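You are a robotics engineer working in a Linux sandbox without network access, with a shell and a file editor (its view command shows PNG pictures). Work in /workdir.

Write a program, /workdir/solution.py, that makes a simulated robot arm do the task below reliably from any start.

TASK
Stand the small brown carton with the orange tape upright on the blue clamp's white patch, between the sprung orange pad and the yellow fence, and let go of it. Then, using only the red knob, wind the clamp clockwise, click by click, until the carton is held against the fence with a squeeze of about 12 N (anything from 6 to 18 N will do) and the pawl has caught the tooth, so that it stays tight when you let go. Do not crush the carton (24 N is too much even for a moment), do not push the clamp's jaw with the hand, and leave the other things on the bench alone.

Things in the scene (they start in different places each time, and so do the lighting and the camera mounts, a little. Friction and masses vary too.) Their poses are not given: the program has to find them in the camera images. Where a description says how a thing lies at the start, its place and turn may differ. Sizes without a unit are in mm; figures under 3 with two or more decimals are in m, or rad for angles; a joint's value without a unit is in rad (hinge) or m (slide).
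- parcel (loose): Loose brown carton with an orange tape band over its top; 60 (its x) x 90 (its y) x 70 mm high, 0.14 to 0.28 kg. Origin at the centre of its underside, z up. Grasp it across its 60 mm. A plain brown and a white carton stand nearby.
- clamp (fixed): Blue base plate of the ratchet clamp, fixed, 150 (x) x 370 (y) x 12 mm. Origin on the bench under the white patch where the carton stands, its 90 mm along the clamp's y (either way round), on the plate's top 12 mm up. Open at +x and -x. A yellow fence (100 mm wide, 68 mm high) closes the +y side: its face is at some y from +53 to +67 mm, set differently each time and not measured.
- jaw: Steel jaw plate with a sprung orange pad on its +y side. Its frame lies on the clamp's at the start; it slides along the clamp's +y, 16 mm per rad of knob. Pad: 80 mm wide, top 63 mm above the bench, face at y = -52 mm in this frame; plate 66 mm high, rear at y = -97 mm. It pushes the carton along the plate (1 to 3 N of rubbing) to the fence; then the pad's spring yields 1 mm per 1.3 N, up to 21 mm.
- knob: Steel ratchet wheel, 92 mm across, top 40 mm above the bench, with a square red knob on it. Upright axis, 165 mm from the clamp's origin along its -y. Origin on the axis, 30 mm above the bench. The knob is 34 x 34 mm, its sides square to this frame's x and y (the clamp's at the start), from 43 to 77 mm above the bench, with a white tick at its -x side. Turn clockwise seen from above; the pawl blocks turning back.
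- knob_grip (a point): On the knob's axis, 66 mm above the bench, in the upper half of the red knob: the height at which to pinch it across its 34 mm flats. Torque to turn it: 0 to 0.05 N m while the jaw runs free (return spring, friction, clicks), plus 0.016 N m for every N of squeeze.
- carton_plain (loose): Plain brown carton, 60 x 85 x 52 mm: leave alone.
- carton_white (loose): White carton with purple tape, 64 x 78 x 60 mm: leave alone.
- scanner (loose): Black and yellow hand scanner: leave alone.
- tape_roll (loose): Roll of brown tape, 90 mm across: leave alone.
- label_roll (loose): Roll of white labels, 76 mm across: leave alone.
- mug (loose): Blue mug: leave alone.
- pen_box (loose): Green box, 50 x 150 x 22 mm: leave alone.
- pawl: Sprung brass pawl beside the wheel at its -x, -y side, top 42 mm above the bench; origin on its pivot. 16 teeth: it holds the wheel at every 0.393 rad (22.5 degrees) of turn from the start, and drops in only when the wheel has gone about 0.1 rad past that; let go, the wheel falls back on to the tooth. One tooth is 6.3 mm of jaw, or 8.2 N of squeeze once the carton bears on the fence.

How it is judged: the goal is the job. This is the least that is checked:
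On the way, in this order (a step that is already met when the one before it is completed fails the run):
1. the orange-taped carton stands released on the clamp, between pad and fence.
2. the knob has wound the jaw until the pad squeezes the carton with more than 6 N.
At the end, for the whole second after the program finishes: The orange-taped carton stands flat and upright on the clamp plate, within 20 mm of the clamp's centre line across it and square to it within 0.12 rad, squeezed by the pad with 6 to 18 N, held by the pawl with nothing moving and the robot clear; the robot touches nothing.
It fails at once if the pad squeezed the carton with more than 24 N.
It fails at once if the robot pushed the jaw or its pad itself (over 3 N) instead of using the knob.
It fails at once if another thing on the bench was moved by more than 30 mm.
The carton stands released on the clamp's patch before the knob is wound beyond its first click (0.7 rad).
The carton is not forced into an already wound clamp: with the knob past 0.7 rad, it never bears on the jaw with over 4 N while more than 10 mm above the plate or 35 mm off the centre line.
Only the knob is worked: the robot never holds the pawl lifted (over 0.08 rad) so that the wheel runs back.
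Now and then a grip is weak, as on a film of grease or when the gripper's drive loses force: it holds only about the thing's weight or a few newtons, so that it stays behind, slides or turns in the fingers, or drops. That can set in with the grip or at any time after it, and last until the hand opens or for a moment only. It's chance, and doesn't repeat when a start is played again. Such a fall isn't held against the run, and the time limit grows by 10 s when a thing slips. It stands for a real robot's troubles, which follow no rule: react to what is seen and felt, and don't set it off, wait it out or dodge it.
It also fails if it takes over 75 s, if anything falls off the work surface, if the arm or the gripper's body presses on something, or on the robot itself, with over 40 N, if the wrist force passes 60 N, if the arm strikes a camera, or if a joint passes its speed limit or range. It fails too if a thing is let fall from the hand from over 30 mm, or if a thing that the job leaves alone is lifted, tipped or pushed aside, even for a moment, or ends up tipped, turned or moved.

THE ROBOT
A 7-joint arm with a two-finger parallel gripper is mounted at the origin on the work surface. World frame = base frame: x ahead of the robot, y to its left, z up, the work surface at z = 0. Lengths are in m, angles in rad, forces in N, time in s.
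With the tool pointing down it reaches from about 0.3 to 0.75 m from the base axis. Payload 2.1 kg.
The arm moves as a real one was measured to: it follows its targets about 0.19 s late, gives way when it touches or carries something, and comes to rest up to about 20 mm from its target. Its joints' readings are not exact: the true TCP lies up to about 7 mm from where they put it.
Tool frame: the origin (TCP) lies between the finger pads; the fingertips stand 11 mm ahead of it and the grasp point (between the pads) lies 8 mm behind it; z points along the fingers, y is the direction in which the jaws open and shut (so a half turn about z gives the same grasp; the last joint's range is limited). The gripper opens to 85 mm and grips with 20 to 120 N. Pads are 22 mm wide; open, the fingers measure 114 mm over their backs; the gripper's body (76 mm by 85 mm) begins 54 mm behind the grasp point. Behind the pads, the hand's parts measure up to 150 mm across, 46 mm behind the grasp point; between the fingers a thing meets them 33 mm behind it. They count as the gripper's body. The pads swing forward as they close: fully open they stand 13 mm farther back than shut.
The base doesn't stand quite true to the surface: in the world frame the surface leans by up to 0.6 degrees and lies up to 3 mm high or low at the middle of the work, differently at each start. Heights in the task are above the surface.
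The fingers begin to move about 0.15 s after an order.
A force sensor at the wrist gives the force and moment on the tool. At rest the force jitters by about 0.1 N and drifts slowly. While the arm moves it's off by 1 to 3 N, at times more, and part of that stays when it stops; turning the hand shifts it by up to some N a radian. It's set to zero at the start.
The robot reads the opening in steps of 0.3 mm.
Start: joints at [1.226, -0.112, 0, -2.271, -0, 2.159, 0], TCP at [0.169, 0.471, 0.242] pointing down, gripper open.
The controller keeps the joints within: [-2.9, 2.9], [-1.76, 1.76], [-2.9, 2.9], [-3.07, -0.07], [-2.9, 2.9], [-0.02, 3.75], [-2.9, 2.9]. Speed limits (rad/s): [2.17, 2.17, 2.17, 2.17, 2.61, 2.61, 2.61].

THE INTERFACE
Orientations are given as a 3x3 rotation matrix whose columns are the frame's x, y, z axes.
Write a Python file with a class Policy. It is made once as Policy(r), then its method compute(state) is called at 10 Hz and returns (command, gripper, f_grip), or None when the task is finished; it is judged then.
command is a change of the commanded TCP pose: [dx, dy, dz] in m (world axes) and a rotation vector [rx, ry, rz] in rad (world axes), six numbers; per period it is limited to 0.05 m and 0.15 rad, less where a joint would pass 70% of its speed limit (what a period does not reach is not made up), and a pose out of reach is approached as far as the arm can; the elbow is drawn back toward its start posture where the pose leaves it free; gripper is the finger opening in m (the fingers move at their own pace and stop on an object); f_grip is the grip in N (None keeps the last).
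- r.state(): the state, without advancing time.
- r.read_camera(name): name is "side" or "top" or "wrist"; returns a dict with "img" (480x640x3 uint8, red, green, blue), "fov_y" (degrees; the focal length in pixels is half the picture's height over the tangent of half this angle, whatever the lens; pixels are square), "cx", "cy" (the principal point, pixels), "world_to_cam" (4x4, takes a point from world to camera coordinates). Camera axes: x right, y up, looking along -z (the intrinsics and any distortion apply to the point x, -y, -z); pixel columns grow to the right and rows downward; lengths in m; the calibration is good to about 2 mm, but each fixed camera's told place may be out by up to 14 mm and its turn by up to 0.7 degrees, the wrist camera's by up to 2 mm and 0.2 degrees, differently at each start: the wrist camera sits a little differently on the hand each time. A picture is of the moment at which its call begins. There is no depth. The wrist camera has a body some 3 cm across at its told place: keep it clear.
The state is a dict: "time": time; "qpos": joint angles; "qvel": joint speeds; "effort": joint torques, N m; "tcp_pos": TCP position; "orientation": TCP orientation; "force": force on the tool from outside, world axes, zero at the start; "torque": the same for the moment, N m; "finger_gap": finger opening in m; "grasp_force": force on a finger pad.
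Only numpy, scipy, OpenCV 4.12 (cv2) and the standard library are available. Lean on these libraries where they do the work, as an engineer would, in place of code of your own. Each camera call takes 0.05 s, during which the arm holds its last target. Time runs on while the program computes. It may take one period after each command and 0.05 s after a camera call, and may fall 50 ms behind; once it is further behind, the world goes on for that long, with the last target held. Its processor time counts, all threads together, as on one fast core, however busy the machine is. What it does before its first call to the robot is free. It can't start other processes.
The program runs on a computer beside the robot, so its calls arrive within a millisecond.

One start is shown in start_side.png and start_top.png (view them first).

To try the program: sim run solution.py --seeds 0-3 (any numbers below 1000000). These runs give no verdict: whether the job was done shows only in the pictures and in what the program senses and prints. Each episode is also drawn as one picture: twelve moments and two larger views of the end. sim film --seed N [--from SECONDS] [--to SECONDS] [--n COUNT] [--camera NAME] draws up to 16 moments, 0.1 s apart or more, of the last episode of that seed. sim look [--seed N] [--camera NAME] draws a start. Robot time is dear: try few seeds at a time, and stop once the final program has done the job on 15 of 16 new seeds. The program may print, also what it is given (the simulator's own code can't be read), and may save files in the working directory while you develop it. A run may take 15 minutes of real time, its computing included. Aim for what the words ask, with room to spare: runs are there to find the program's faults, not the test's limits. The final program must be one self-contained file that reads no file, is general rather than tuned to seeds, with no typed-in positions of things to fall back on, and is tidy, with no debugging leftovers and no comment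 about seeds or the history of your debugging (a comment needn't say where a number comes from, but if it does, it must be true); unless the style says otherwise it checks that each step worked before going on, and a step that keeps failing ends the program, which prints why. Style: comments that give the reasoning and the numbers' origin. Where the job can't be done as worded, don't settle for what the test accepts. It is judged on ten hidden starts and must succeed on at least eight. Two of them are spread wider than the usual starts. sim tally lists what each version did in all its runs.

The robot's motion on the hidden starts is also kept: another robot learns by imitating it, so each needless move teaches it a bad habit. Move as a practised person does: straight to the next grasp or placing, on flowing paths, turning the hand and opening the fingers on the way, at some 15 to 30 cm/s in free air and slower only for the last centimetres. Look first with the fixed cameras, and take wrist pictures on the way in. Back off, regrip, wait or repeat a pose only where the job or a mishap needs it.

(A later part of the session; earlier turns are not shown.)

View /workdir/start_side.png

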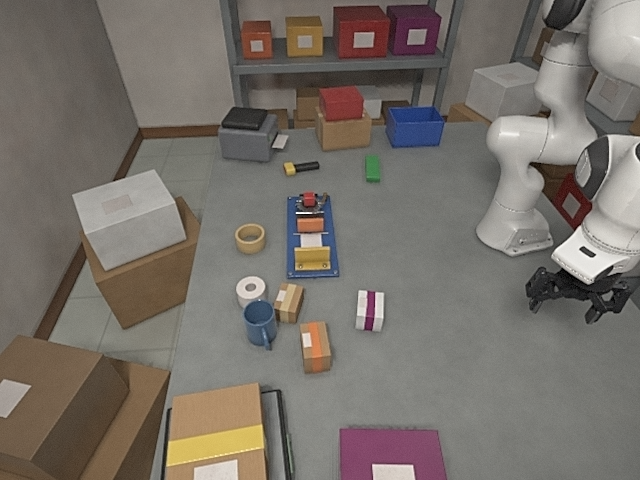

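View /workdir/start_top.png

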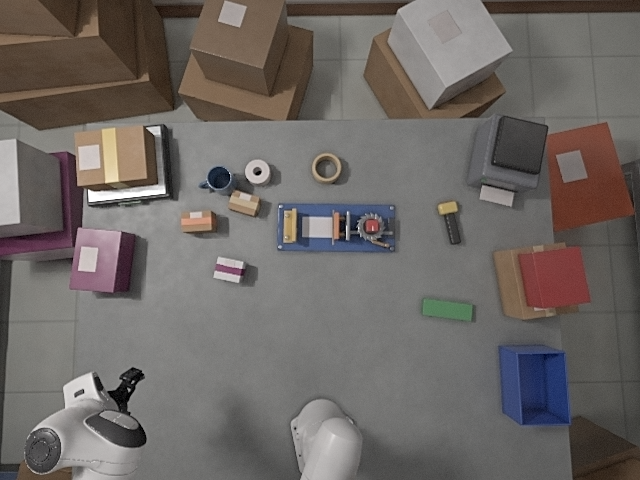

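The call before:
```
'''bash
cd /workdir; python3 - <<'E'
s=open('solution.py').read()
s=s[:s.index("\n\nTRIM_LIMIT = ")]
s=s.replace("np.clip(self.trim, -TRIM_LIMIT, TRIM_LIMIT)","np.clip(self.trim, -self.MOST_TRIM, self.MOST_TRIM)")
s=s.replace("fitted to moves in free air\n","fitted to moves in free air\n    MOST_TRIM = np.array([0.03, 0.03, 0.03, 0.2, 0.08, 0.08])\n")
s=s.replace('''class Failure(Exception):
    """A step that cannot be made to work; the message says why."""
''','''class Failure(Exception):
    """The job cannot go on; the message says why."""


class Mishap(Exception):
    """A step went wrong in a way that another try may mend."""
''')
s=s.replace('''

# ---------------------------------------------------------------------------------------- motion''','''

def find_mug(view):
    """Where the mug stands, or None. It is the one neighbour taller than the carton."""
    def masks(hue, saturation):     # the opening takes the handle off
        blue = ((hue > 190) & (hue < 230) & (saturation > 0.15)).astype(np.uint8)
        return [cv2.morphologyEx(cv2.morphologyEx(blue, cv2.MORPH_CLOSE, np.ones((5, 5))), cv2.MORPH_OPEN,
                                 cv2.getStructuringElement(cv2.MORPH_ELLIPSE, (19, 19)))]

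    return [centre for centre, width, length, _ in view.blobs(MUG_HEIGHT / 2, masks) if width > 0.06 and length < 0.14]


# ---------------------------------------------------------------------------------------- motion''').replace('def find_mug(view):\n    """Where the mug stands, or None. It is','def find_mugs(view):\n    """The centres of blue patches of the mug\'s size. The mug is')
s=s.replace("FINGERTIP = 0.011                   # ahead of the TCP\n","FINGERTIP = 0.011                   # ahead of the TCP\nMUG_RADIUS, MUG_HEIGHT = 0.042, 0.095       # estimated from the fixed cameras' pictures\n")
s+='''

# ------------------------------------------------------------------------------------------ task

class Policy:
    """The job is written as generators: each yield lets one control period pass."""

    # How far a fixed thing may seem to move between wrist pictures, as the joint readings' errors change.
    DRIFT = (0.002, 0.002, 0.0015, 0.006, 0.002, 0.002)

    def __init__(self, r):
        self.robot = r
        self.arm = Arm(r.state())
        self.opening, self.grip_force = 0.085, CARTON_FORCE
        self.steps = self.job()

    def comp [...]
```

View /workdir/m.png

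```text
seed 1: ran (17.89 s, 0.24 s of it while the program computed)
  peaks (forces smoothed over 0.04 s; joint_speed as a share of its limit): {'wrist_N': 21.9, 'joint_speed': 0.52}
  printed:
    fence 0.0619767876641215 touch 1.4985492290075941 tooth 5 N 9.670880533309353
    d/run_1799217578611.pkl
seed 1 drawn, picture: /workdir/pics/film_4_1.png
1 run
 0.00 pick_carton/close_in    168.8  469.9  240.1 -0.345 |e   0.0  -0.0   0.0   0.0 |tr   -0    0   -0   -0 |F   0.0   0.0   0.0 Tz  0.002 gap 85.5 gf  0.0  c330
 0.28 pick_carton/close_in    168.8  469.9  240.1 -0.345 |e  -0.3   0.2   0.0   0.9 |tr    1   -0   -0   -1 |F   0.1  -0.0   0.0 Tz -0.003 gap 85.5 gf  0.0  c0
 0.38 pick_carton/close_in    169.0  469.9  240.1 -0.345 |e  -4.1   2.0   0.0  11.1 |tr    1   -0   -0   -3 |F  -1.1   0.3  -0.1 Tz  0.001 gap 79.7 gf  0.0  c0
 0.48 pick_carton/close_in    174.7  467.6  239.9 -0.359 |e  -6.7   3.7  -0.2  20.2 |tr    3   -2    0   -9 |F  -1.7   1.6   0.4 Tz  0.020 gap 76.1 gf  0.0  c0
 0.58 pick_carton/close_in    190.4  461.1  239.5 -0.394 |e  -3.5   3.2  -0.5  18.7 |tr    4   -3    0  -15 |F  -0.8   2.6   0.6 Tz  0.010 gap 76.1 gf  0.0  c0
 0.68 pick_carton/close_in    211.5  451.4  239.2 -0.443 |e   1.2   1.5  -0.9  13.4 |tr    4   -3    0  -19 |F  -0.7   1.2  -1.1 Tz  0.012 gap 76.1 gf  0.0  c1
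 0.78 pick_carton/close_in    234.6  439.4  238.6 -0.503 |e   4.5  -1.1  -0.5   6.6 |tr    2   -3    0  -21 |F  -0.2   0.3  -0.9 Tz  0.010 gap 76.1 gf  0.0  c2
 0.88 pick_carton/close_in    258.3  426.2  237.0 -0.570 |e   5.4  -3.4   0.9   0.6 |tr    2   -2   -1  -21 |F  -1.0  -0.0   0.4 Tz  0.012 gap 76.1 gf  0.0  c0
 0.98 pick_carton/close_in    282.6  413.2  233.4 -0.642 |e   4.5  -4.3   2.1  -3.1 |tr    1   -1   -2  -21 |F   0.2  -0.3   0.5 Tz  0.007 gap 76.1 gf  0.0  c1
 1.08 pick_carton/close_in    307.4  400.0  226.7 -0.715 |e   2.4  -4.5   2.1  -4.4 |tr    1    0   -2  -20 |F  -1.9   0.5   1.2 Tz  0.006 gap 76.1 gf  0.0  c0
 1.18 pick_carton/close_in    332.5  385.8  216.7 -0.789 |e  -0.4  -5.4   0.5  -3.7 |tr    2    1   -3  -20 |F  -2.1  -0.3  -0.5 Tz  0.010 gap 76.1 gf  0.0  c0
 1.28 pick_carton/close_in    358.2  370.7  205.0 -0.863 |e  -3.1  -6.8  -1.5  -1.4 |tr    4    3   -2  -21 |F  -0.3   0.5   0.5 Tz  0.006 gap 76.1 gf  0.0  c1
 1.38 pick_carton/close_in    384.9  356.3  193.4 -0.935 |e  -4.3  -7.9  -2.3   2.2 |tr    5    5   -2  -22 |F   0.6   0.6   0.8 Tz -0.004 gap 76.1 gf  0.0  c0
 1.48 pick_carton/close_in    424.4  337.9  176.6 -1.038 |e  -4.5  -7.2  -1.2   5.7 |tr    5    7   -1  -22 |F   0.1   0.4   0.6 Tz -0.005 gap 76.1 gf  0.0  c131
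 1.63 pick_carton/close_in    456.9  325.0  160.2 -1.120 |e  -6.9  -3.4   1.1  17.0 |tr    5    9   -1  -21 |F  -0.9   0.6  -1.1 Tz -0.002 gap 76.1 gf  0.0  c66
 1.78 pick_carton/close_in    485.6  314.1  143.8 -1.192 |e  -9.2   1.4   2.9  20.5 |tr    6    9   -0  -22 |F  -1.6   0.6   0.7 Tz -0.011 gap 76.1 gf  0.0  c76
 1.93 pick_carton/close_in    513.8  299.5  127.6 -1.255 |e -10.5   4.9   2.9   9.1 |tr    7    8   -0  -19 |F   1.0   0.6  -0.5 Tz -0.015 gap 76.1 gf  0.0  c50
 2.08 pick_carton/close_in    535.6  285.1  112.7 -1.300 |e  -7.1   3.8   1.6 -10.2 |tr    7    9    1  -12 |F   1.2   0.4  -0.1 Tz -0.014 gap 76.1 gf  0.0  c41
 2.23 pick_carton/straddle    544.2  278.2  100.1 -1.316 |e  -0.3  -0.2   0.1 -21.9 |tr    6    9    1   -5 |F   1.3  -0.4  -0.7 Tz -0.016 gap 76.1 gf  0.0  c39
 2.38 pick_carton/straddle    543.9  280.3   91.8 -1.312 |e   0.7   2.4  -0.4 -18.9 |tr    6    8    2   -0 |F  -0.6  -0.1  -0.0 Tz  0.001 gap 76.1 gf  0.0  c28
 2.53 pick_carton/straddle    542.9  284.1   87.4 -1.307 |e   0.8   6.6   1.1 -15.2 |tr    5    6    2    3 |F  -1.2   0.6   0.2 Tz  0.001 gap 76.1 gf  0.0  c27
 2.68 pick_carton/straddle    543.8  284.8   80.5 -1.303 |e   2.3   7.4   5.2 -11.9 |tr    5    4    1    6 |F  -0.9  -0.3   0.8 Tz  0.003 gap 76.1 gf  0.0  c81
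 2.83 pick_carton/straddle    544.5  283.4   72.5 -1.301 |e   3.2   6.0   6.6  -9.4 |tr    4    3   -1    8 |F  -0.6  -0.0   0.5 Tz -0.000 gap 76.1 gf  0.0  c1
 2.93 pick_carton/straddle    544.6  281.4   62.9 -1.299 |e   3.4   3.9   5.9  -7.2 |tr    3    2   -1    9 |F  -1.2  -0.0   0.9 Tz -0.002 gap 76.1 gf  0.0  c0
 3.03 pick_carton/straddle    544.0  279.5   53.3 -1.297 |e   2.9   2.0   2.7  -5.2 |tr    2    2   -1   10 |F  -0.4  -0.3  -0.5 Tz  0.002 gap 76.1 gf  0.0  c0
 3.13 pick_carton/grip/wait   543.2  278.4   46.8 -1.296 |e   2.1   0.8  -1.4  -4.4 |tr    2    2    0   11 |F  -1.4  -0.2  -0.1 Tz -0.003 gap 76.1 gf  0.0  c0
 3.23 pick_carton/grip/wait   542.7  278.5   44.5 -1.296 |e   1.6   0.9  -3.6  -4.3 |tr    2    2    2   12 |F  -0.6  -0.1  -0.7 Tz -0.006 gap 76.1 gf  0.0  c2
 3.33 pick_carton/grip/wait   542.8  279.2   44.4 -1.296 |e   1.7   1.6  -3.7  -4.6 |tr    1    2    2   13 |F  -1.0  -0.0  -0.2 Tz -0.006 gap 70.3 gf  0.0  c1
 3.43 lift_carton             543.0  280.1   44.7 -1.296 |e   1.9   2.5  -3.4  -4.3 |tr    1    1    3   14 |F  -0.9  -0.1  -0.9 Tz  0.023 gap 59.6 gf 22.5  c2
 3.53 lift_carton             542.9  280.4   44.7 -1.297 |e   1.8   2.8  -3.5  -5.3 |tr    0    0    4   16 |F  -1.3  -0.5   1.1 Tz  0.009 gap 59.6 gf 22.9  c103
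 3.68 lift_carton             543.3  280.4   45.6 -1.297 |e   2.3   2.8  -6.7  -5.2 |tr   -0   -1    7   17 |F  -0.8  -0.1  -2.9 Tz -0.003 gap 59.6 gf 22.5  c36
 3.83 lift_carton             546.7  281.9   56.8 -1.289 |e   5.7   4.3 -14.5   2.3 |tr   -2   -2   10   15 |F  -0.6   0.1  -3.6 Tz -0.006 gap 59.6 gf 22.5  c28
 3.98 place_carton/close_in   546.8  282.8   82.6 -1.279 |e   5.8   5.2 -15.8  12.3 |tr   -4   -4   13   11 |F  -1.2   0.7  -3.4 Tz -0.006 gap 59.6 gf 22.5  c31
 4.13 place_carton/close_in   544.5  282.2  115.0 -1.271 |e   3.5   4.6  -8.5  20.0 |tr   -4   -5   12    5 |F  -0.5   0.6  -1.5 Tz  0.000 gap 59.6 gf 22.5  c40
 4.28 place_carton/close_in   542.4  279.8  138.7 -1.266 |e   1.6   2.6   1.9  22.4 |tr   -5   -5   10   -1 |F  -0.7   0.3  -1.0 Tz  0.004 gap 59.6 gf 22.5  c26
 4.43 place_carton/close_in   541.2  274.6  144.3 -1.256 |e   2.4   2.2   6.8  -2.3 |tr   -5   -6    7    2 |F  -0.6  -0.1  -0.5 Tz -0.016 gap 59.6 gf 22.5  c37
 4.58 place_carton/close_in   535.8  264.4  137.9 -1.201 |e   1.5   2.1   0.3 -22.1 |tr   -5   -6    8    6 |F  -0.2  -0.2  -1.1 Tz -0.031 gap 59.6 gf 22.5  c45
 4.73 place_carton/close_in   528.4  248.8  132.0 -1.101 |e   0.6   1.3  -5.5 -31.3 |tr   -5   -5   10    9 |F  -0.0   0.3  -1.7 Tz -0.036 gap 59.6 gf 22.5  c66
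 4.88 place_carton/close_in   521.6  229.7  131.8 -0.971 |e   2.0   1.0  -5.8 -39.5 |tr   -5   -4   12   12 |F  -0.3  -0.3  -2.5 Tz -0.030 gap 59.6 gf 22.5  c51
 5.03 place_carton/close_in   513.9  207.9  134.9 -0.831 |e   3.8   1.0  -2.7 -59.4 |tr   -6   -3   12   14 |F  -0.9  -0.7  -1.5 Tz -0.023 gap 59.6 gf 22.5  c50
 5.18 place_carton/close_in   503.9  184.7  137.9 -0.688 |e   3.7   1.6   0.2 -89.7 |tr   -6   -2   12   16 |F   0.0  -0.4  -1.1 Tz -0.022 gap 59.6 gf 22.5  c42
 5.33 place_carton/close_in   492.4  161.6  139.4 -0.542 |e   2.0   3.0   1.4 -123.0 |tr   -6   -2   11   17 |F  -1.1  -1.0  -2.1 Tz -0.019 gap 59.6 gf 22.5  c153
 5.48 place_carton/close_in   481.0  139.6  139.6 -0.396 |e  -0.0   4.8   1.4 -150.2 |tr   -5   -2   11   17 |F  -0.3   0.1  -2.0 Tz -0.013 gap 59.6 gf 22.5  c89
 5.63 place_carton/close_in   471.2  118.5  139.4 -0.251 |e  -1.3   5.4   1.0 -163.1 |tr   -4   -2   11   16 |F   0.6   1.0  -2.2 Tz -0.029 gap 59.6 gf 22.5  c78
 5.78 place_carton/close_in   463.6   99.5  139.3 -0.106 |e  -1.9   4.7   0.8 -152.4 |tr   -3   -2   10   16 |F   0.3   0.3  -2.9 Tz -0.018 gap 59.6 gf 22.5  c101
 5.93 place_carton/close_in   458.0   84.9  138.4  0.039 |e  -2.3   3.9   1.2 -111.1 |tr   -2   -2   10   16 |F   0.1  -0.3  -2.4 Tz -0.017 gap 59.6 gf 22.5  c117
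 6.08 place_carton/close_in   453.7   76.4  135.4  0.166 |e  -2.9   3.6   2.1 -52.4 |tr   -1   -2    9   19 |F   1.0  -0.7  -1.6 Tz  0.023 gap 59.6 gf 22.5  c92
 6.23 place_carton            450.1   73.5  130.2  0.229 |e  -4.5   3.1   3.4 -17.2 |tr    1   -3    8   21 |F   0.1   0.9  -2.4 Tz  0.014 gap 59.6 gf 22.5  c109
 6.43 place_carton            448.9   73.3  128.3  0.240 |e  -5.2   2.2   5.7  -5.8 |tr    2   -3    7   22 |F   0.6   1.0  -1.9 Tz -0.003 gap 59.6 gf 22.5  c37
 6.58 place_carton            448.9   73.0  123.8  0.244 |e  -4.9   1.3   8.0  -1.0 |tr    4   -4    5   21 |F  -0.0   0.6  -1.4 Tz -0.005 gap 59.6 gf 22.5  c43
 6.73 place_carton            449.6   71.6  113.1  0.246 |e  -4.0  -0.5   9.0   1.8 |tr    5   -3    3   21 |F  -0.1  -0.5  -1.0 Tz -0.005 gap 59.6 gf 22.5  c68
 6.88 place_carton            450.5   70.0   96.6  0.249 |e  -3.1  -2.3   8.1   4.9 |tr    5   -2    2   19 |F   0.6   0.5  -2.2 Tz -0.004 gap 59.6 gf 22.5  c96
 7.03 place_carton            450.8   69.3   84.0  0.252 |e  -2.7  -3.2   6.4   7.5 |tr    6   -2    1   17 |F   0.6   0.5  -2.3 Tz -0.000 gap 59.6 gf 22.5  c4
 7.13 place_carton            450.4   69.5   71.9  0.253 |e  -3.0  -3.2   4.2   7.9 |tr    7   -1    1   15 |F   0.0   1.5  -1.4 Tz -0.009 gap 59.6 gf 22.5  c0
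 7.23 place_carton            449.5   70.3   60.8  0.253 |e  -3.7  -2.6   1.1   7.3 |tr    8   -0    2   13 |F   0.4  -0.0  -3.5 Tz -0.008 gap 59.6 gf 22.5  c0
 7.33 place_carton            449.8   70.9   56.9  0.252 |e  -3.2  -2.3   2.5   5.6 |tr    8    0    2   12 |F   0.4   0.4  -1.2 Tz -0.013 gap 59.6 gf 24.8  c3
 7.43 place_carton/let_go/wa  450.4   71.3   56.7  0.250 |e  -2.4  -2.2   5.0   3.2 |tr    8    0    2   12 |F  -0.6   0.1   2.5 Tz -0.047 gap 59.6 gf 24.9  c2
 7.53 place_carton/let_go/wa  450.6   71.3   56.7  0.249 |e  -2.2  -2.1   5.1   1.7 |tr    8    0    2   12 |F  -1.1  -0.2   2.6 Tz -0.050 gap 59.6 gf 24.8  c0
 7.63 place_carton/let_go/wa  451.0   71.5   56.5  0.248 |e  -1.9  -1.9   4.9   1.1 |tr    8    0    2   12 |F   0.1   0.4   0.3 Tz -0.007 gap 65.4 gf  0.0  c0
 7.73 place_carton            451.5   72.2   55.6  0.249 |e  -1.3  -1.2   4.0   1.9 |tr    9    1    0   12 |F   0.3   0.4   0.5 Tz -0.009 gap 75.8 gf  0.0  c0
 7.83 take_knob/close_in      451.9   73.0   54.4  0.250 |e  -0.9  -0.5   2.8   3.2 |tr    9    1   -0   11 |F   0.1   0.7   0.2 Tz -0.009 gap 76.1 gf  0.0  c89
 7.98 take_knob/close_in      454.5   73.2   55.8  0.250 |e   1.6  -0.2  -1.0   2.5 |tr    8    0    1   10 |F  -0.1   0.5   0.2 Tz -0.008 gap 76.1 gf  0.0  c67
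 8.13 take_knob/close_in      460.8   69.3   63.5  0.248 |e   6.4   2.0 -13.5   0.5 |tr    6   -1    4   10 |F   0.6   1.6  -0.6 Tz -0.014 gap 76.1 gf  0.0  c71
 8.28 take_knob/close_in      468.5   48.6   80.1  0.248 |e   6.7   9.1 -16.5   1.1 |tr    4   -2    7   10 |F  -1.2   3.1   0.3 Tz -0.033 gap 76.1 gf  0.2  c52
 8.43 take_knob/close_in      478.8    5.9   95.9  0.247 |e   5.9   8.6  -4.9  -0.1 |tr    2   -2    7   10 |F   0.9   1.7   1.1 Tz -0.016 gap 76.1 gf  0.0  c66
 8.58 take_knob/close_in      485.4  -43.5  104.6  0.243 |e   0.9   3.5   4.0  -3.7 |tr    1    1    5   12 |F   1.2   0.8  -0.2 Tz -0.016 gap 76.1 gf  0.0  c63
 8.73 take_knob/close_in      488.2  -79.6  107.3  0.240 |e  -4.8   0.8   8.3  -5.7 |tr    2    4    2   13 |F   1.2  -1.9   0.0 Tz -0.002 gap 63.2 gf  0.0  c57
 8.88 take_knob/straddle      489.6  -92.7  103.0  0.242 |e  -5.5   0.2   6.6  -3.7 |tr    4    4    1   14 |F   0.3  -1.4   0.2 Tz -0.002 gap 54.1 gf  0.0  c61
 9.03 take_knob/straddle      489.4  -92.1   96.1  0.246 |e  -4.7   2.3   2.4   0.3 |tr    5    3    1   14 |F   0.6  -0.1  -0.3 Tz -0.009 gap 54.1 gf  0.0  c39
 9.18 take_knob/straddle      488.7  -90.4   90.2  0.248 |e  -4.5   6.1   0.5   2.6 |tr    6    2    1   13 |F   0.7   0.7   0.3 Tz -0.010 gap 54.1 gf  0.0  c44
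 9.33 take_knob/straddle      488.2  -90.5   83.0  0.248 |e  -4.4   6.7   3.3   2.6 |tr    8   -0    0   12 |F   0.3   0.5   0.4 Tz  0.002 gap 54.1 gf  0.0  c51
 9.48 take_knob/straddle      488.9  -91.8   76.4  0.248 |e  -3.6   5.3   4.7   2.2 |tr    8   -1   -1   11 |F   0.2   0.9  -0.2 Tz -0.003 gap 54.1 gf  0.0  c1
 9.58 take_knob/straddle      489.7  -93.5   69.4  0.248 |e  -2.8   3.6   4.6   1.8 |tr    9   -2   -1   11 |F   0.2   1.2   0.8 Tz -0.007 gap 54.1 gf  0.0  c0
 9.68 take_knob/grip/wait     490.3  -95.0   63.0  0.248 |e  -2.1   1.9   2.2   1.5 |tr    9   -2   -1   11 |F   0.8   0.2  -0.2 Tz -0.008 gap 54.1 gf  0.0 th -0.003 c6
 9.78 take_knob/grip/wait     490.7  -95.9   59.0  0.248 |e  -1.7   0.9  -1.2   0.8 |tr    9   -2    0   11 |F   0.3   0.1   0.0 Tz -0.003 gap 54.1 gf  0.0 th -0.002 c2
 9.88 take_knob/grip/wait     491.3  -96.3   57.8  0.247 |e  -1.0   0.6  -2.4  -0.0 |tr   10   -2    1   11 |F   0.4   0.4  -0.4 Tz -0.003 gap 48.3 gf  0.0 th -0.002 c2
 9.98 take_knob/grip/wait     490.1  -96.5   58.0  0.246 |e  -2.2   0.3  -2.2  -1.0 |tr   10   -2    1   11 |F -13.6   2.9  17.2 Tz  0.271 gap 33.7 gf 30.6 th -0.001 c3
10.08 turn_knob/wait          490.1  -96.6   58.2  0.246 |e  -2.3   0.3  -1.9  -1.3 |tr   10   -2    1   11 |F  -6.1   0.6   5.3 Tz  0.055 gap 33.0 gf 75.7 th -0.000 c2
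10.18 turn_knob/wait          490.1  -96.6   58.2  0.245 |e  -2.3   0.2  -1.9  -1.8 |tr   10   -2    1   12 |F  -6.4   1.3   6.3 Tz  0.073 gap 33.0 gf 75.9 th 0.000 c1
10.28 turn_knob/wait          490.1  -96.6   58.2  0.245 |e  -2.3   0.2  -1.9  -2.4 |tr   10   -2    1   12 |F  -6.3   1.2   6.1 Tz  0.067 gap 33.0 gf 76.0 th 0.001 c0
10.38 turn_knob/wait          490.1  -96.6   58.2  0.244 |e  -2.3   0.2  -1.9   1.7 |tr   10   -2    1    9 |F  -6.3   1.6   6.4 Tz  0.077 gap 33.0 gf 76.0 th 0.001 c4
10.48 turn_knob/wait          490.0  -96.6   58.2  0.244 |e  -2.3   0.2  -1.9  14.1 |tr   10   -2    1    3 |F  -6.3   2.3   6.5 Tz  0.064 gap 33.0 gf 76.0 th 0.002 c1
10.58 turn_knob/wait          490.0  -96.7   58.2  0.234 |e  -2.3   0.2  -1.9  25.1 |tr   10   -2    1   -6 |F  -6.6   2.6   6.4 Tz  0.088 gap 33.0 gf 76.0 th 0.012 c1
10.68 turn_knob/wait          490.1  -96.7   58.2  0.206 |e  -2.3   0.1  -1.9  26.7 |tr   10   -2    1  -14 |F  -8.4   1.9   7.2 Tz  0.098 gap 33.0 gf 76.0 th 0.039 c1
10.78 turn_knob/wait          490.0  -96.7   58.2  0.165 |e  -2.4   0.1  -1.9  22.8 |tr   10   -2    1  -20 |F  -8.7   3.2   6.9 Tz  0.102 gap 33.0 gf 75.9 th 0.080 c1
10.88 turn_knob/wait          489.9  -96.7   58.2  0.115 |e  -2.5   0.2  -1.9  17.1 |tr   10   -2    1  -24 |F  -9.1   1.7   7.1 Tz  0.115 gap 33.0 gf 75.9 th 0.130 c0
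10.98 turn_knob/wait          489.8  -96.6   58.2  0.058 |e  -2.6   0.2  -1.9  11.9 |tr   10   -2    1  -27 |F  -9.1   1.3   7.7 Tz  0.130 gap 33.0 gf 75.9 th 0.187 c5
11.08 turn_knob/wait          489.7  -96.6   58.2 -0.004 |e  -2.7   0.2  -1.9   7.8 |tr   10   -2    1  -29 |F -10.4   1.0   8.0 Tz  0.139 gap 33.0 gf 75.8 th 0.249 c2
11.18 turn_knob/wait          489.5  -96.6   58.2 -0.072 |e  -2.8   0.2  -1.9   4.5 |tr   10   -2    1  -31 |F  -9.8   1.5   7.3 Tz  0.130 gap 33.0 gf 75.7 th 0.317 c2
11.28 turn_knob/wait          489.4  -96.6   58.2 -0.145 |e  -3.0   0.2  -1.9   1.6 |tr   10   -2    1  -32 |F  -9.6   2.3   7.0 Tz  0.124 gap 33.0 gf 75.7 th 0.391 c2
11.38 turn_knob/wait          489.2  -96.6   58.2 -0.223 |e  -3.1   0.2  -1.9  -0.6 |tr   10   -2    1  -33 |F  -9.8   2.2   7.0 Tz  0.130 gap 33.0 gf 75.6 th 0.469 c2
< truncated lines 99-101 >
...68 turn_knob/wait          488.7  -96.5   58.2 -0.478 |e  -3.6   0.3  -1.9  -2.6 |tr   10   -2    1  -34 |F -11.1   2.0   5.8 Tz  0.150 gap 33.0 gf 75.5 th 0.723 c6
11.78 turn_knob/wait          488.6  -96.4   58.3 -0.568 |e  -3.8   0.4  -1.9  -2.6 |tr   10   -2    1  -35 |F -10.1   2.9   5.8 Tz  0.145 gap 33.0 gf 75.4 th 0.814 c3
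11.88 turn_knob/wait          488.4  -96.3   58.3 -0.661 |e  -3.9   0.5  -1.9  -2.5 |tr   10   -2    1  -35 |F -11.5   3.3   6.7 Tz  0.155 gap 33.0 gf 75.4 th 0.906 c2
11.98 turn_knob/wait          488.3  -96.2   58.3 -0.754 |e  -4.1   0.7  -1.9  -1.9 |tr   10   -2    1  -35 |F -10.7   1.7   5.7 Tz  0.160 gap 33.0 gf 75.4 th 0.999 c1
12.08 turn_knob/wait          488.1  -96.0   58.3 -0.848 |e  -4.2   0.8  -1.9  -1.6 |tr   10   -2    1  -36 |F -10.8   3.0   4.6 Tz  0.158 gap 33.0 gf 75.4 th 1.093 c3
12.18 turn_knob/wait          488.0  -95.9   58.3 -0.942 |e  -4.3   0.9  -1.9  -1.4 |tr   10   -2    1  -36 |F -11.8   3.2   6.2 Tz  0.136 gap 33.0 gf 75.5 th 1.187 c3
12.28 turn_knob/wait          487.9  -95.7   58.3 -1.035 |e  -4.5   1.1  -1.9  -1.3 |tr   10   -2    1  -36 |F -11.6   2.9   5.2 Tz  0.129 gap 33.0 gf 75.5 th 1.280 c0
12.38 turn_knob/wait          487.8  -95.5   58.3 -1.125 |e  -4.6   1.3  -1.9  -0.6 |tr   10   -2    1  -36 |F -11.3   3.1   5.5 Tz  0.143 gap 33.0 gf 75.5 th 1.371 c0
12.48 turn_knob/wait          487.7  -95.4   58.3 -1.214 |e  -4.6   1.5  -1.9   0.4 |tr   10   -2    1  -37 |F -12.2   3.3   5.3 Tz  0.178 gap 33.0 gf 75.5 th 1.459 c0
12.58 turn_knob/wait          487.6  -95.2   58.3 -1.298 |e  -4.7   1.6  -1.9   1.6 |tr   10   -2    1  -37 |F -10.9   3.6   4.7 Tz  0.201 gap 33.0 gf 75.5 th 1.544 c0
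12.68 turn_knob/wait          487.6  -95.0   58.3 -1.380 |e  -4.8   1.8  -1.9   2.6 |tr   10   -2    1  -38 |F -11.3   3.0   4.9 Tz  0.208 gap 33.0 gf 75.5 th 1.625 c3
12.78 turn_knob/wait          487.6  -94.8   58.3 -1.457 |e  -4.8   2.0  -1.9   3.6 |tr   10   -2    1  -39 |F -11.1   2.8   4.0 Tz  0.247 gap 33.0 gf 75.5 th 1.702 c3
12.88 turn_knob/wait          487.6  -94.7   58.3 -1.528 |e  -4.8   2.1  -1.9   4.7 |tr   10   -2    1  -40 |F -10.6   3.0   4.1 Tz  0.262 gap 33.0 gf 75.5 th 1.774 c2
12.98 turn_knob/wait          487.6  -94.5   58.3 -1.595 |e  -4.8   2.3  -1.9   5.3 |tr   10   -2    1  -40 |F -10.4   2.5   4.0 Tz  0.275 gap 33.0 gf 75.5 th 1.840 c1
13.08 turn_knob/wait          487.6  -94.4   58.3 -1.656 |e  -4.8   2.4  -1.9   5.5 |tr   10   -2    1  -41 |F -11.1   4.0   3.4 Tz  0.289 gap 33.0 gf 75.5 th 1.902 c2
13.18 turn_knob/wait          487.6  -94.3   58.3 -1.711 |e  -4.8   2.6  -1.9   5.5 |tr   10   -2    1  -42 |F -10.9   4.0   4.6 Tz  0.300 gap 33.0 gf 75.7 th 1.956 c2
13.28 turn_knob/wait          487.6  -94.2   58.3 -1.759 |e  -4.7   2.7  -1.9   5.2 |tr   10   -2    1  -42 |F -10.3   4.4   4.0 Tz  0.307 gap 33.0 gf 75.7 th 2.004 c1
13.38 turn_knob/wait          487.6  -94.1   58.3 -1.800 |e  -4.7   2.7  -1.9   4.8 |tr   10   -2    1  -42 |F -10.6   4.6   3.5 Tz  0.329 gap 33.0 gf 75.6 th 2.045 c1
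13.48 turn_knob/wait          487.6  -94.0   58.3 -1.833 |e  -4.7   2.8  -1.9   4.5 |tr   10   -2    1  -42 |F -10.9   4.2   3.4 Tz  0.343 gap 33.0 gf 75.6 th 2.078 c0
13.58 turn_knob/wait          487.7  -94.0   58.3 -1.858 |e  -4.7   2.8  -1.9   4.4 |tr   10   -2    1  -42 |F -11.1   4.4   3.2 Tz  0.339 gap 33.0 gf 75.6 th 2.103 c2
13.68 turn_knob/wait          487.7  -93.9   58.3 -1.875 |e  -4.7   2.9  -1.9   4.0 |tr   10   -2    1  -42 |F -10.5   3.9   3.2 Tz  0.345 gap 33.0 gf 75.6 th 2.120 c3
13.78 turn_knob/wait          487.7  -93.9   58.3 -1.884 |e  -4.6   3.0  -1.9   2.9 |tr   10   -2    1  -41 |F -11.2   3.5   3.7 Tz  0.351 gap 33.0 gf 75.7 th 2.130 c0
13.88 turn_knob/wait          487.7  -93.8   58.3 -1.889 |e  -4.6   3.0  -1.9  -0.6 |tr   10   -2    1  -40 |F -11.3   2.8   4.0 Tz  0.361 gap 33.0 gf 75.8 th 2.134 c1
13.98 turn_knob/wait          487.7  -93.8   58.3 -1.891 |e  -4.6   3.0  -1.9  -2.9 |tr   10   -2    1  -39 |F -12.0   3.1   5.7 Tz  0.371 gap 33.0 gf 75.8 th 2.136 c3
14.08 turn_knob/wait          487.7  -93.8   58.3 -1.892 |e  -4.6   3.0  -1.9  -4.1 |tr   10   -2    1  -39 |F -12.0   3.1   5.9 Tz  0.373 gap 33.0 gf 75.7 th 2.138 c2
14.18 turn_knob/wait          487.7  -93.8   58.3 -1.893 |e  -4.6   3.0  -1.9  -4.9 |tr   10   -2    1  -39 |F -11.9   2.7   6.3 Tz  0.375 gap 33.0 gf 75.7 th 2.138 c1
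14.28 turn_knob/wait          487.7  -93.8   58.3 -1.893 |e  -4.6   3.0  -1.9  -4.7 |tr   10   -2    1  -39 |F -12.3   3.0   6.2 Tz  0.344 gap 33.0 gf 75.6 th 2.138 c2
14.38 turn_knob/wait          487.7  -93.8   58.2 -1.888 |e  -4.7   3.0  -1.9  -9.7 |tr   10   -2    1  -39 |F -12.0   2.2   5.9 Tz  0.339 gap 33.0 gf 75.8 th 2.134 c1
14.48 turn_knob/wait          487.7  -93.7   58.2 -1.878 |e  -4.6   3.1  -1.9 -24.9 |tr   10   -2    1  -39 |F -12.3   2.1   5.5 Tz  0.316 gap 33.0 gf 76.0 th 2.123 c1
14.58 turn_knob/wait          487.7  -93.8   58.3 -1.851 |e  -4.6   3.0  -1.9 -36.0 |tr   10   -2    1  -39 |F -12.2   2.2   5.7 Tz  0.313 gap 33.0 gf 76.0 th 2.096 c0
14.68 turn_knob/wait          487.7  -93.8   58.3 -1.815 |e  -4.7   3.0  -1.9 -43.6 |tr   10   -2    1  -39 |F -11.7   1.8   5.9 Tz  0.292 gap 33.0 gf 75.7 th 2.060 c0
14.78 turn_knob/wait          487.7  -93.9   58.3 -1.777 |e  -4.7   2.9  -1.9 -49.9 |tr   10   -2    1  -39 |F -11.5   1.5   5.7 Tz  0.289 gap 33.0 gf 75.6 th 2.022 c0
14.88 turn_knob/wait          487.6  -94.0   58.3 -1.745 |e  -4.7   2.8  -1.9 -55.0 |tr   10   -2    1  -39 |F -11.4   1.8   6.2 Tz  0.286 gap 33.0 gf 75.6 th 1.991 c2
14.98 turn_knob/wait          487.6  -94.0   58.3 -1.725 |e  -4.7   2.8  -1.9 -58.5 |tr   10   -2    1  -39 |F -11.6   1.7   6.0 Tz  0.277 gap 33.0 gf 75.6 th 1.970 c1
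15.08 turn_knob/wait          487.6  -94.0   58.3 -1.715 |e  -4.7   2.8  -1.9 -56.5 |tr   10   -2    1  -39 |F -11.5   1.5   5.9 Tz  0.272 gap 33.0 gf 75.6 th 1.960 c1
15.18 turn_knob/wait          487.6  -94.0   58.3 -1.711 |e  -4.7   2.8  -1.9 -52.5 |tr   10   -2    1  -39 |F -11.7   1.5   5.6 Tz  0.274 gap 33.0 gf 75.6 th 1.956 c1
15.28 leave_knob/let_go/wait  487.6  -94.0   58.3 -1.709 |e  -4.7   2.8  -1.9 -50.9 |tr   10   -2    1  -39 |F -11.7   1.5   5.5 Tz  0.268 gap 33.0 gf 75.6 th 1.954 c2
15.38 leave_knob/let_go/wait  487.6  -94.0   58.3 -1.708 |e  -4.7   2.8  -1.9 -49.8 |tr   10   -2    1  -39 |F -11.4   1.5   5.8 Tz  0.267 gap 33.0 gf 75.6 th 1.953 c3
15.48 leave_knob/let_go/wait  488.5  -94.2   58.1 -1.708 |e  -3.8   2.6  -2.1 -49.3 |tr   10   -2    1  -39 |F  -1.7  -0.3  -0.1 Tz  0.002 gap 38.9 gf  0.0 th 1.953 c3
15.58 leave_knob/wait         493.7  -94.9   59.9 -1.707 |e   1.3   1.9  -0.2 -49.3 |tr    9   -3    1  -20 |F  -1.5  -0.3  -0.3 Tz -0.004 gap 53.1 gf  0.0 th 1.953 c47
15.73 leave_knob/wait         494.9  -95.0   60.5 -1.708 |e   2.5   1.8   0.4 -49.3 |tr    8   -3    1   -8 |F  -1.3   0.4  -0.2 Tz -0.005 gap 54.1 gf  0.0 th 1.953 c1
15.83 leave_knob/wait         495.7  -95.1   61.0 -1.705 |e   3.3   1.7   0.9 -46.8 |tr    7   -4    1    2 |F  -1.5   0.1  -0.3 Tz -0.007 gap 54.1 gf  0.0 th 1.950 c2
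15.93 leave_knob/wait         497.9  -95.7   62.8 -1.697 |e   5.6   1.1  -1.8 -38.4 |tr    6   -4    3    9 |F  -1.3   0.3  -0.3 Tz -0.010 gap 54.1 gf  0.0 th 1.942 c2
16.03 leave_knob/wait         500.5  -96.5   68.3 -1.687 |e   8.2   0.3  -7.5 -28.7 |tr    3   -4    7   14 |F  -1.7  -0.2  -1.2 Tz -0.013 gap 54.1 gf  0.0 th 1.932 c2
16.13 leave_knob/wait         501.7  -96.8   79.8 -1.678 |e   9.3   0.0 -11.1 -20.2 |tr    1   -4   10   17 |F  -2.3  -0.3  -1.5 Tz -0.009 gap 54.1 gf  0.0 th 1.924 c3
16.23 leave_knob/wait         502.0  -96.9   95.9 -1.672 |e   9.6  -0.1 -10.0 -13.7 |tr   -1   -4   11   19 |F  -1.2   0.9  -0.5 Tz -0.012 gap 54.1 gf  0.0 th 1.917 c0
16.33 leave_knob/wait         501.0  -97.0  111.8 -1.667 |e   8.7  -0.1  -4.8  -9.3 |tr   -3   -4   10   20 |F  -1.2   0.1   1.3 Tz -0.002 gap 54.1 gf  0.0 th 1.913 c1
16.43                         499.2  -97.3  126.3 -1.663 |e   6.8  -0.4   6.1  -5.2 |tr   -3   -4   10   20 |F  -1.2   0.3   1.1 Tz -0.004 gap 54.1 gf  0.0 th 1.910 c41
0 0.00 carton True   524.7   299.1    -0.1 -1300.7    -0.0     0.0 |  1.0  1.1  1.0 34.7  1.0  1.0
1 1.48 carton True   547.9   279.8     2.1 -1295.1    -0.8     0.6 |  1.6  0.9  2.8 19.2  7.5  6.8
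2 1.63 carton True   546.1   279.1     2.4 -1293.7    -2.1    -0.7 |  0.7  0.3  1.4  5.9  7.1  5.4
3 1.78 carton True   544.7   278.3     2.9 -1294.0    -4.7    -3.6 |  0.5  0.2  1.0  4.4  6.5  4.3
4 1.93 carton True   543.6   277.4     2.8 -1293.6    -7.3    -7.7 |  0.4  0.2  0.7  3.6  5.8  3.6
5 2.08 carton True   542.4   277.1     2.6 -1290.9    -7.9    -8.8 |  0.3  0.2  0.5  3.3  5.1  3.5
6 2.23 carton True   541.8   276.9     2.3 -1291.0    -8.0    -9.2 |  0.3  0.2  0.4  3.2  4.6  3.4
7 2.38 carton True   541.6   277.0     2.3 -1291.6    -7.7    -9.5 |  0.2  0.2  0.4  3.1  4.2  3.3
8 2.53 carton True   541.6   277.0     2.2 -1291.5    -7.9    -9.9 |  0.2  0.2  0.4  3.0  4.0  3.2
9 2.68 carton True   541.4   277.2     2.1 -1291.3    -7.8   -10.1 |  0.2  0.2  0.4  2.9  3.8  3.2
10 3.53 held True     2.3    -3.1   -42.7    -3.0     0.4     3.8 |  0.3  0.2  0.5  4.6  4.5  5.9
11 3.68 held True     2.4    -3.1   -42.7    -3.4    -0.1     3.9 |  0.2  0.2  0.5  3.6  3.4  5.6
12 3.83 held True     2.4    -3.2   -42.7    -3.5    -0.3     3.3 |  0.2  0.2  0.5  3.4  3.0  5.8
13 3.98 held True     2.4    -3.2   -42.8    -3.5    -0.5     1.7 |  0.2  0.2  0.5  3.3  2.9  5.7
14 4.13 held True     2.4    -3.2   -42.8    -3.8    -0.6     2.2 |  0.2  0.2  0.5  3.3  2.8  5.7
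15 4.28 held True     2.4    -3.2   -42.8    -3.7    -0.6     1.6 |  0.2  0.2  0.5  3.3  2.8  5.8
16 4.43 held True     2.4    -3.2   -42.8    -3.7    -0.7     2.5 |  0.2  0.2  0.5  3.3  2.8  5.7
17 4.58 held True     2.4    -3.2   -42.8    -3.9    -0.8     2.3 |  0.2  0.2  0.5  3.3  2.7  5.7
18 4.73 held True     2.4    -3.2   -42.8    -3.3    -1.0     2.6 |  0.2  0.2  0.5  3.3  2.8  5.6
18 4.73 clamp True   459.8    61.0     1.7   240.6    -4.6     0.9    62.5     0.0 |  0.5  0.5  2.9  6.1  6.4  7.8  1.3  5.0
19 4.88 held True     2.4    -3.3   -42.8    -3.7    -1.2     0.3 |  0.2  0.2  0.5  3.3  2.7  6.0
19 4.88 clamp True   459.6    61.7     1.8   241.1    -6.6     1.9    62.2     0.0 |  0.4  0.3  2.2  4.7  5.8  7.9  1.0  5.0
20 5.03 held True     2.4    -3.2   -42.8    -3.7    -1.4     1.5 |  0.2  0.3  0.5  3.3  2.8  6.0
20 5.03 clamp True   459.6    62.0     1.5   241.0    -7.8     2.0    61.9     0.0 |  0.3  0.3  1.9  4.6  5.4  7.8  0.8  5.0
21 5.18 held True     2.4    -3.2   -42.8    -3.1    -2.0     3.4 |  0.2  0.2  0.5  3.4  3.1  5.9
21 5.18 clamp True   459.6    62.0     1.5   242.5    -6.9     3.9    62.1     0.0 |  0.3  0.3  1.2  3.9  5.0  6.7  0.5  5.0
22 5.33 held True     2.4    -3.3   -42.8    -2.7    -2.3     2.1 |  0.2  0.3  0.5  3.5  3.2  6.3
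22 5.33 clamp True   459.7    62.5     0.5   239.5    -9.3     2.0    62.1    -0.2 |  0.2  0.3  0.8  2.9  4.6  6.3  0.4  5.0
23 5.48 held True     2.2    -3.3   -42.7    -3.3    -0.9     2.0 |  0.3  0.3  0.6  3.5  3.4  7.0
23 5.48 clamp True   459.6    62.9     0.6   240.3    -8.1    -3.1    62.0    -0.2 |  0.2  0.2  0.6  2.3  4.1  5.1  0.3  5.0
24 5.63 held True     2.3    -3.1   -42.6    -3.2    -1.6     5.7 |  0.2  0.2  0.6  3.6  3.4  6.6
24 5.63 clamp True   459.3    63.6     0.3   242.2    -6.9    -5.3    61.9     0.1 |  0.2  0.2  0.5  2.3  3.9  4.3  0.3  4.9
25 5.78 held True     2.4    -3.0   -42.8    -3.3    -2.6     6.5 |  0.2  0.2  0.6  3.5  3.3  6.1
25 5.78 clamp True   458.9    64.2     0.5   242.7    -6.2    -7.2    61.9     0.4 |  0.1  0.3  0.6  2.3  3.5  4.1  0.3  4.9
26 5.93 held True     2.5    -2.9   -42.9    -3.4    -3.7     7.2 |  0.2  0.2  0.6  3.5  3.3  6.0
26 5.93 clamp True   458.4    65.2     0.8   242.1    -5.6    -4.8    62.0     0.5 |  0.2  0.2  0.6  2.6  3.7  3.9  0.3  4.9
27 6.08 held True     2.6    -2.9   -43.0    -2.7    -5.2     6.6 |  0.2  0.2  0.5  3.4  3.2  5.9
27 6.08 clamp True   458.1    65.7     0.8   242.6    -5.5    -5.0    62.0     0.5 |  0.2  0.3  0.6  3.5  3.9  4.2  0.2  4.9
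28 6.23 held True     2.7    -2.9   -43.0    -2.7    -6.0     6.3 |  0.2  0.2  0.5  3.4  3.1  6.0
28 6.23 clamp True   457.8    66.4     0.8   242.3    -5.2    -4.6    62.0     0.5 |  0.2  0.3  0.6  3.3  4.1  4.0  0.2  4.9
29 6.28 held True     2.7    -2.9   -43.0    -2.2    -7.0     6.1 |  0.2  0.2  0.5  3.4  3.0  6.0
29 6.28 clamp True   457.8    66.5     0.8   242.1    -4.8    -4.2    62.0     0.6 |  0.2  0.3  0.6  3.3  4.2  3.9  0.2  4.9
30 6.43 held True     2.8    -2.9   -42.9    -2.2    -7.5     6.6 |  0.2  0.2  0.5  3.4  2.9  6.0
30 6.43 clamp True   457.7    66.7     0.9   242.4    -4.4    -3.8    62.0     0.6 |  0.2  0.2  0.6  3.2  4.3  3.9  0.2  4.9
31 6.58 held True     2.8    -2.9   -43.0    -1.9    -7.8     6.1 |  0.2  0.2  0.5  3.4  2.9  6.0
31 6.58 clamp True   457.6    66.9     0.9   243.1    -4.0    -3.2    62.0     0.6 |  0.2  0.2  0.6  3.2  4.3  3.8  0.2  4.9
32 6.73 held True     2.8    -2.9   -43.1    -2.3    -7.8     6.3 |  0.2  0.2  0.6  3.4  2.9  6.1
32 6.73 clamp True   457.4    67.3     1.0   242.6    -3.7    -2.0    62.0     0.6 |  0.2  0.2  0.6  3.2  4.3  3.7  0.2  4.9
33 6.88 held True     2.8    -3.0   -42.8    -2.4    -7.5     5.8 |  0.2  0.2  0.5  3.3  2.8  6.0
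33 6.88 clamp True   456.8    68.0     0.8   244.9    -2.9    -0.6    62.0     0.6 |  0.2  0.3  0.5  3.1  4.3  3.7  0.2  4.9
34 7.83 carton True   454.3    68.7    14.4   247.8    -9.7    -5.1 |  0.4  0.4  0.5  5.3  6.1  7.0
34 7.83 clamp True   455.9    69.1     0.6   246.5    -1.6    -0.8    62.0     0.6 |  0.2  0.3  0.4  2.8  4.3  3.8  0.2  4.9
35 7.98 clamp True   455.9    69.1     0.6   247.4    -0.3    -0.7    62.0     0.6 |  0.2  0.3  0.4  2.9  4.1  3.9  0.2  4.9
36 8.13 clamp True   455.9    68.8     0.6   246.9     0.3    -1.2    62.0     0.6 |  0.2  0.3  0.4  2.5  3.8  4.0  0.2  4.9
37 8.28 clamp True   455.8    67.8     0.3   246.5    -0.4    -3.8    62.0     0.6 |  0.2  0.3  0.4  2.6  3.6  3.8  0.2  4.9
38 8.43 clamp True   455.0    66.9     0.0   246.8     0.8    -5.2    62.0     1.2 |  0.2  0.3  0.5  2.2  3.4  3.4  0.2  4.9
39 8.58 clamp True   453.8    65.6    -0.2   246.1    -0.6    -5.8    62.0     0.8 |  0.3  0.3  0.5  2.0  2.8  3.1  0.2  4.7
40 8.73 clamp True   453.1    62.7    -0.5   245.9    -1.6    -7.0    62.0     0.6 |  0.4  0.3  0.8  2.5  2.6  3.5  0.2  4.7
41 8.88 clamp True   452.6    62.3    -0.9   245.8    -1.7    -7.8    62.0    -0.0 |  0.5  0.3  0.9  3.0  2.6  3.8  0.2  4.6
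42 9.03 clamp True   452.6    62.4    -1.2   244.8    -2.1    -8.7    62.0    -0.7 |  0.6  0.3  0.9  3.2  2.7  4.2  0.2  4.6
43 9.18 clamp True   452.5    62.6    -1.4   245.2    -2.4    -9.7    62.0    -1.2 |  0.6  0.3  1.0  3.1  2.7  4.4  0.2  4.5
44 9.33 clamp True   452.5    62.6    -1.7   245.3    -2.8   -10.6    62.0    -1.7 |  0.6  0.3  1.0  3.1  2.6  4.6  0.2  4.5
```

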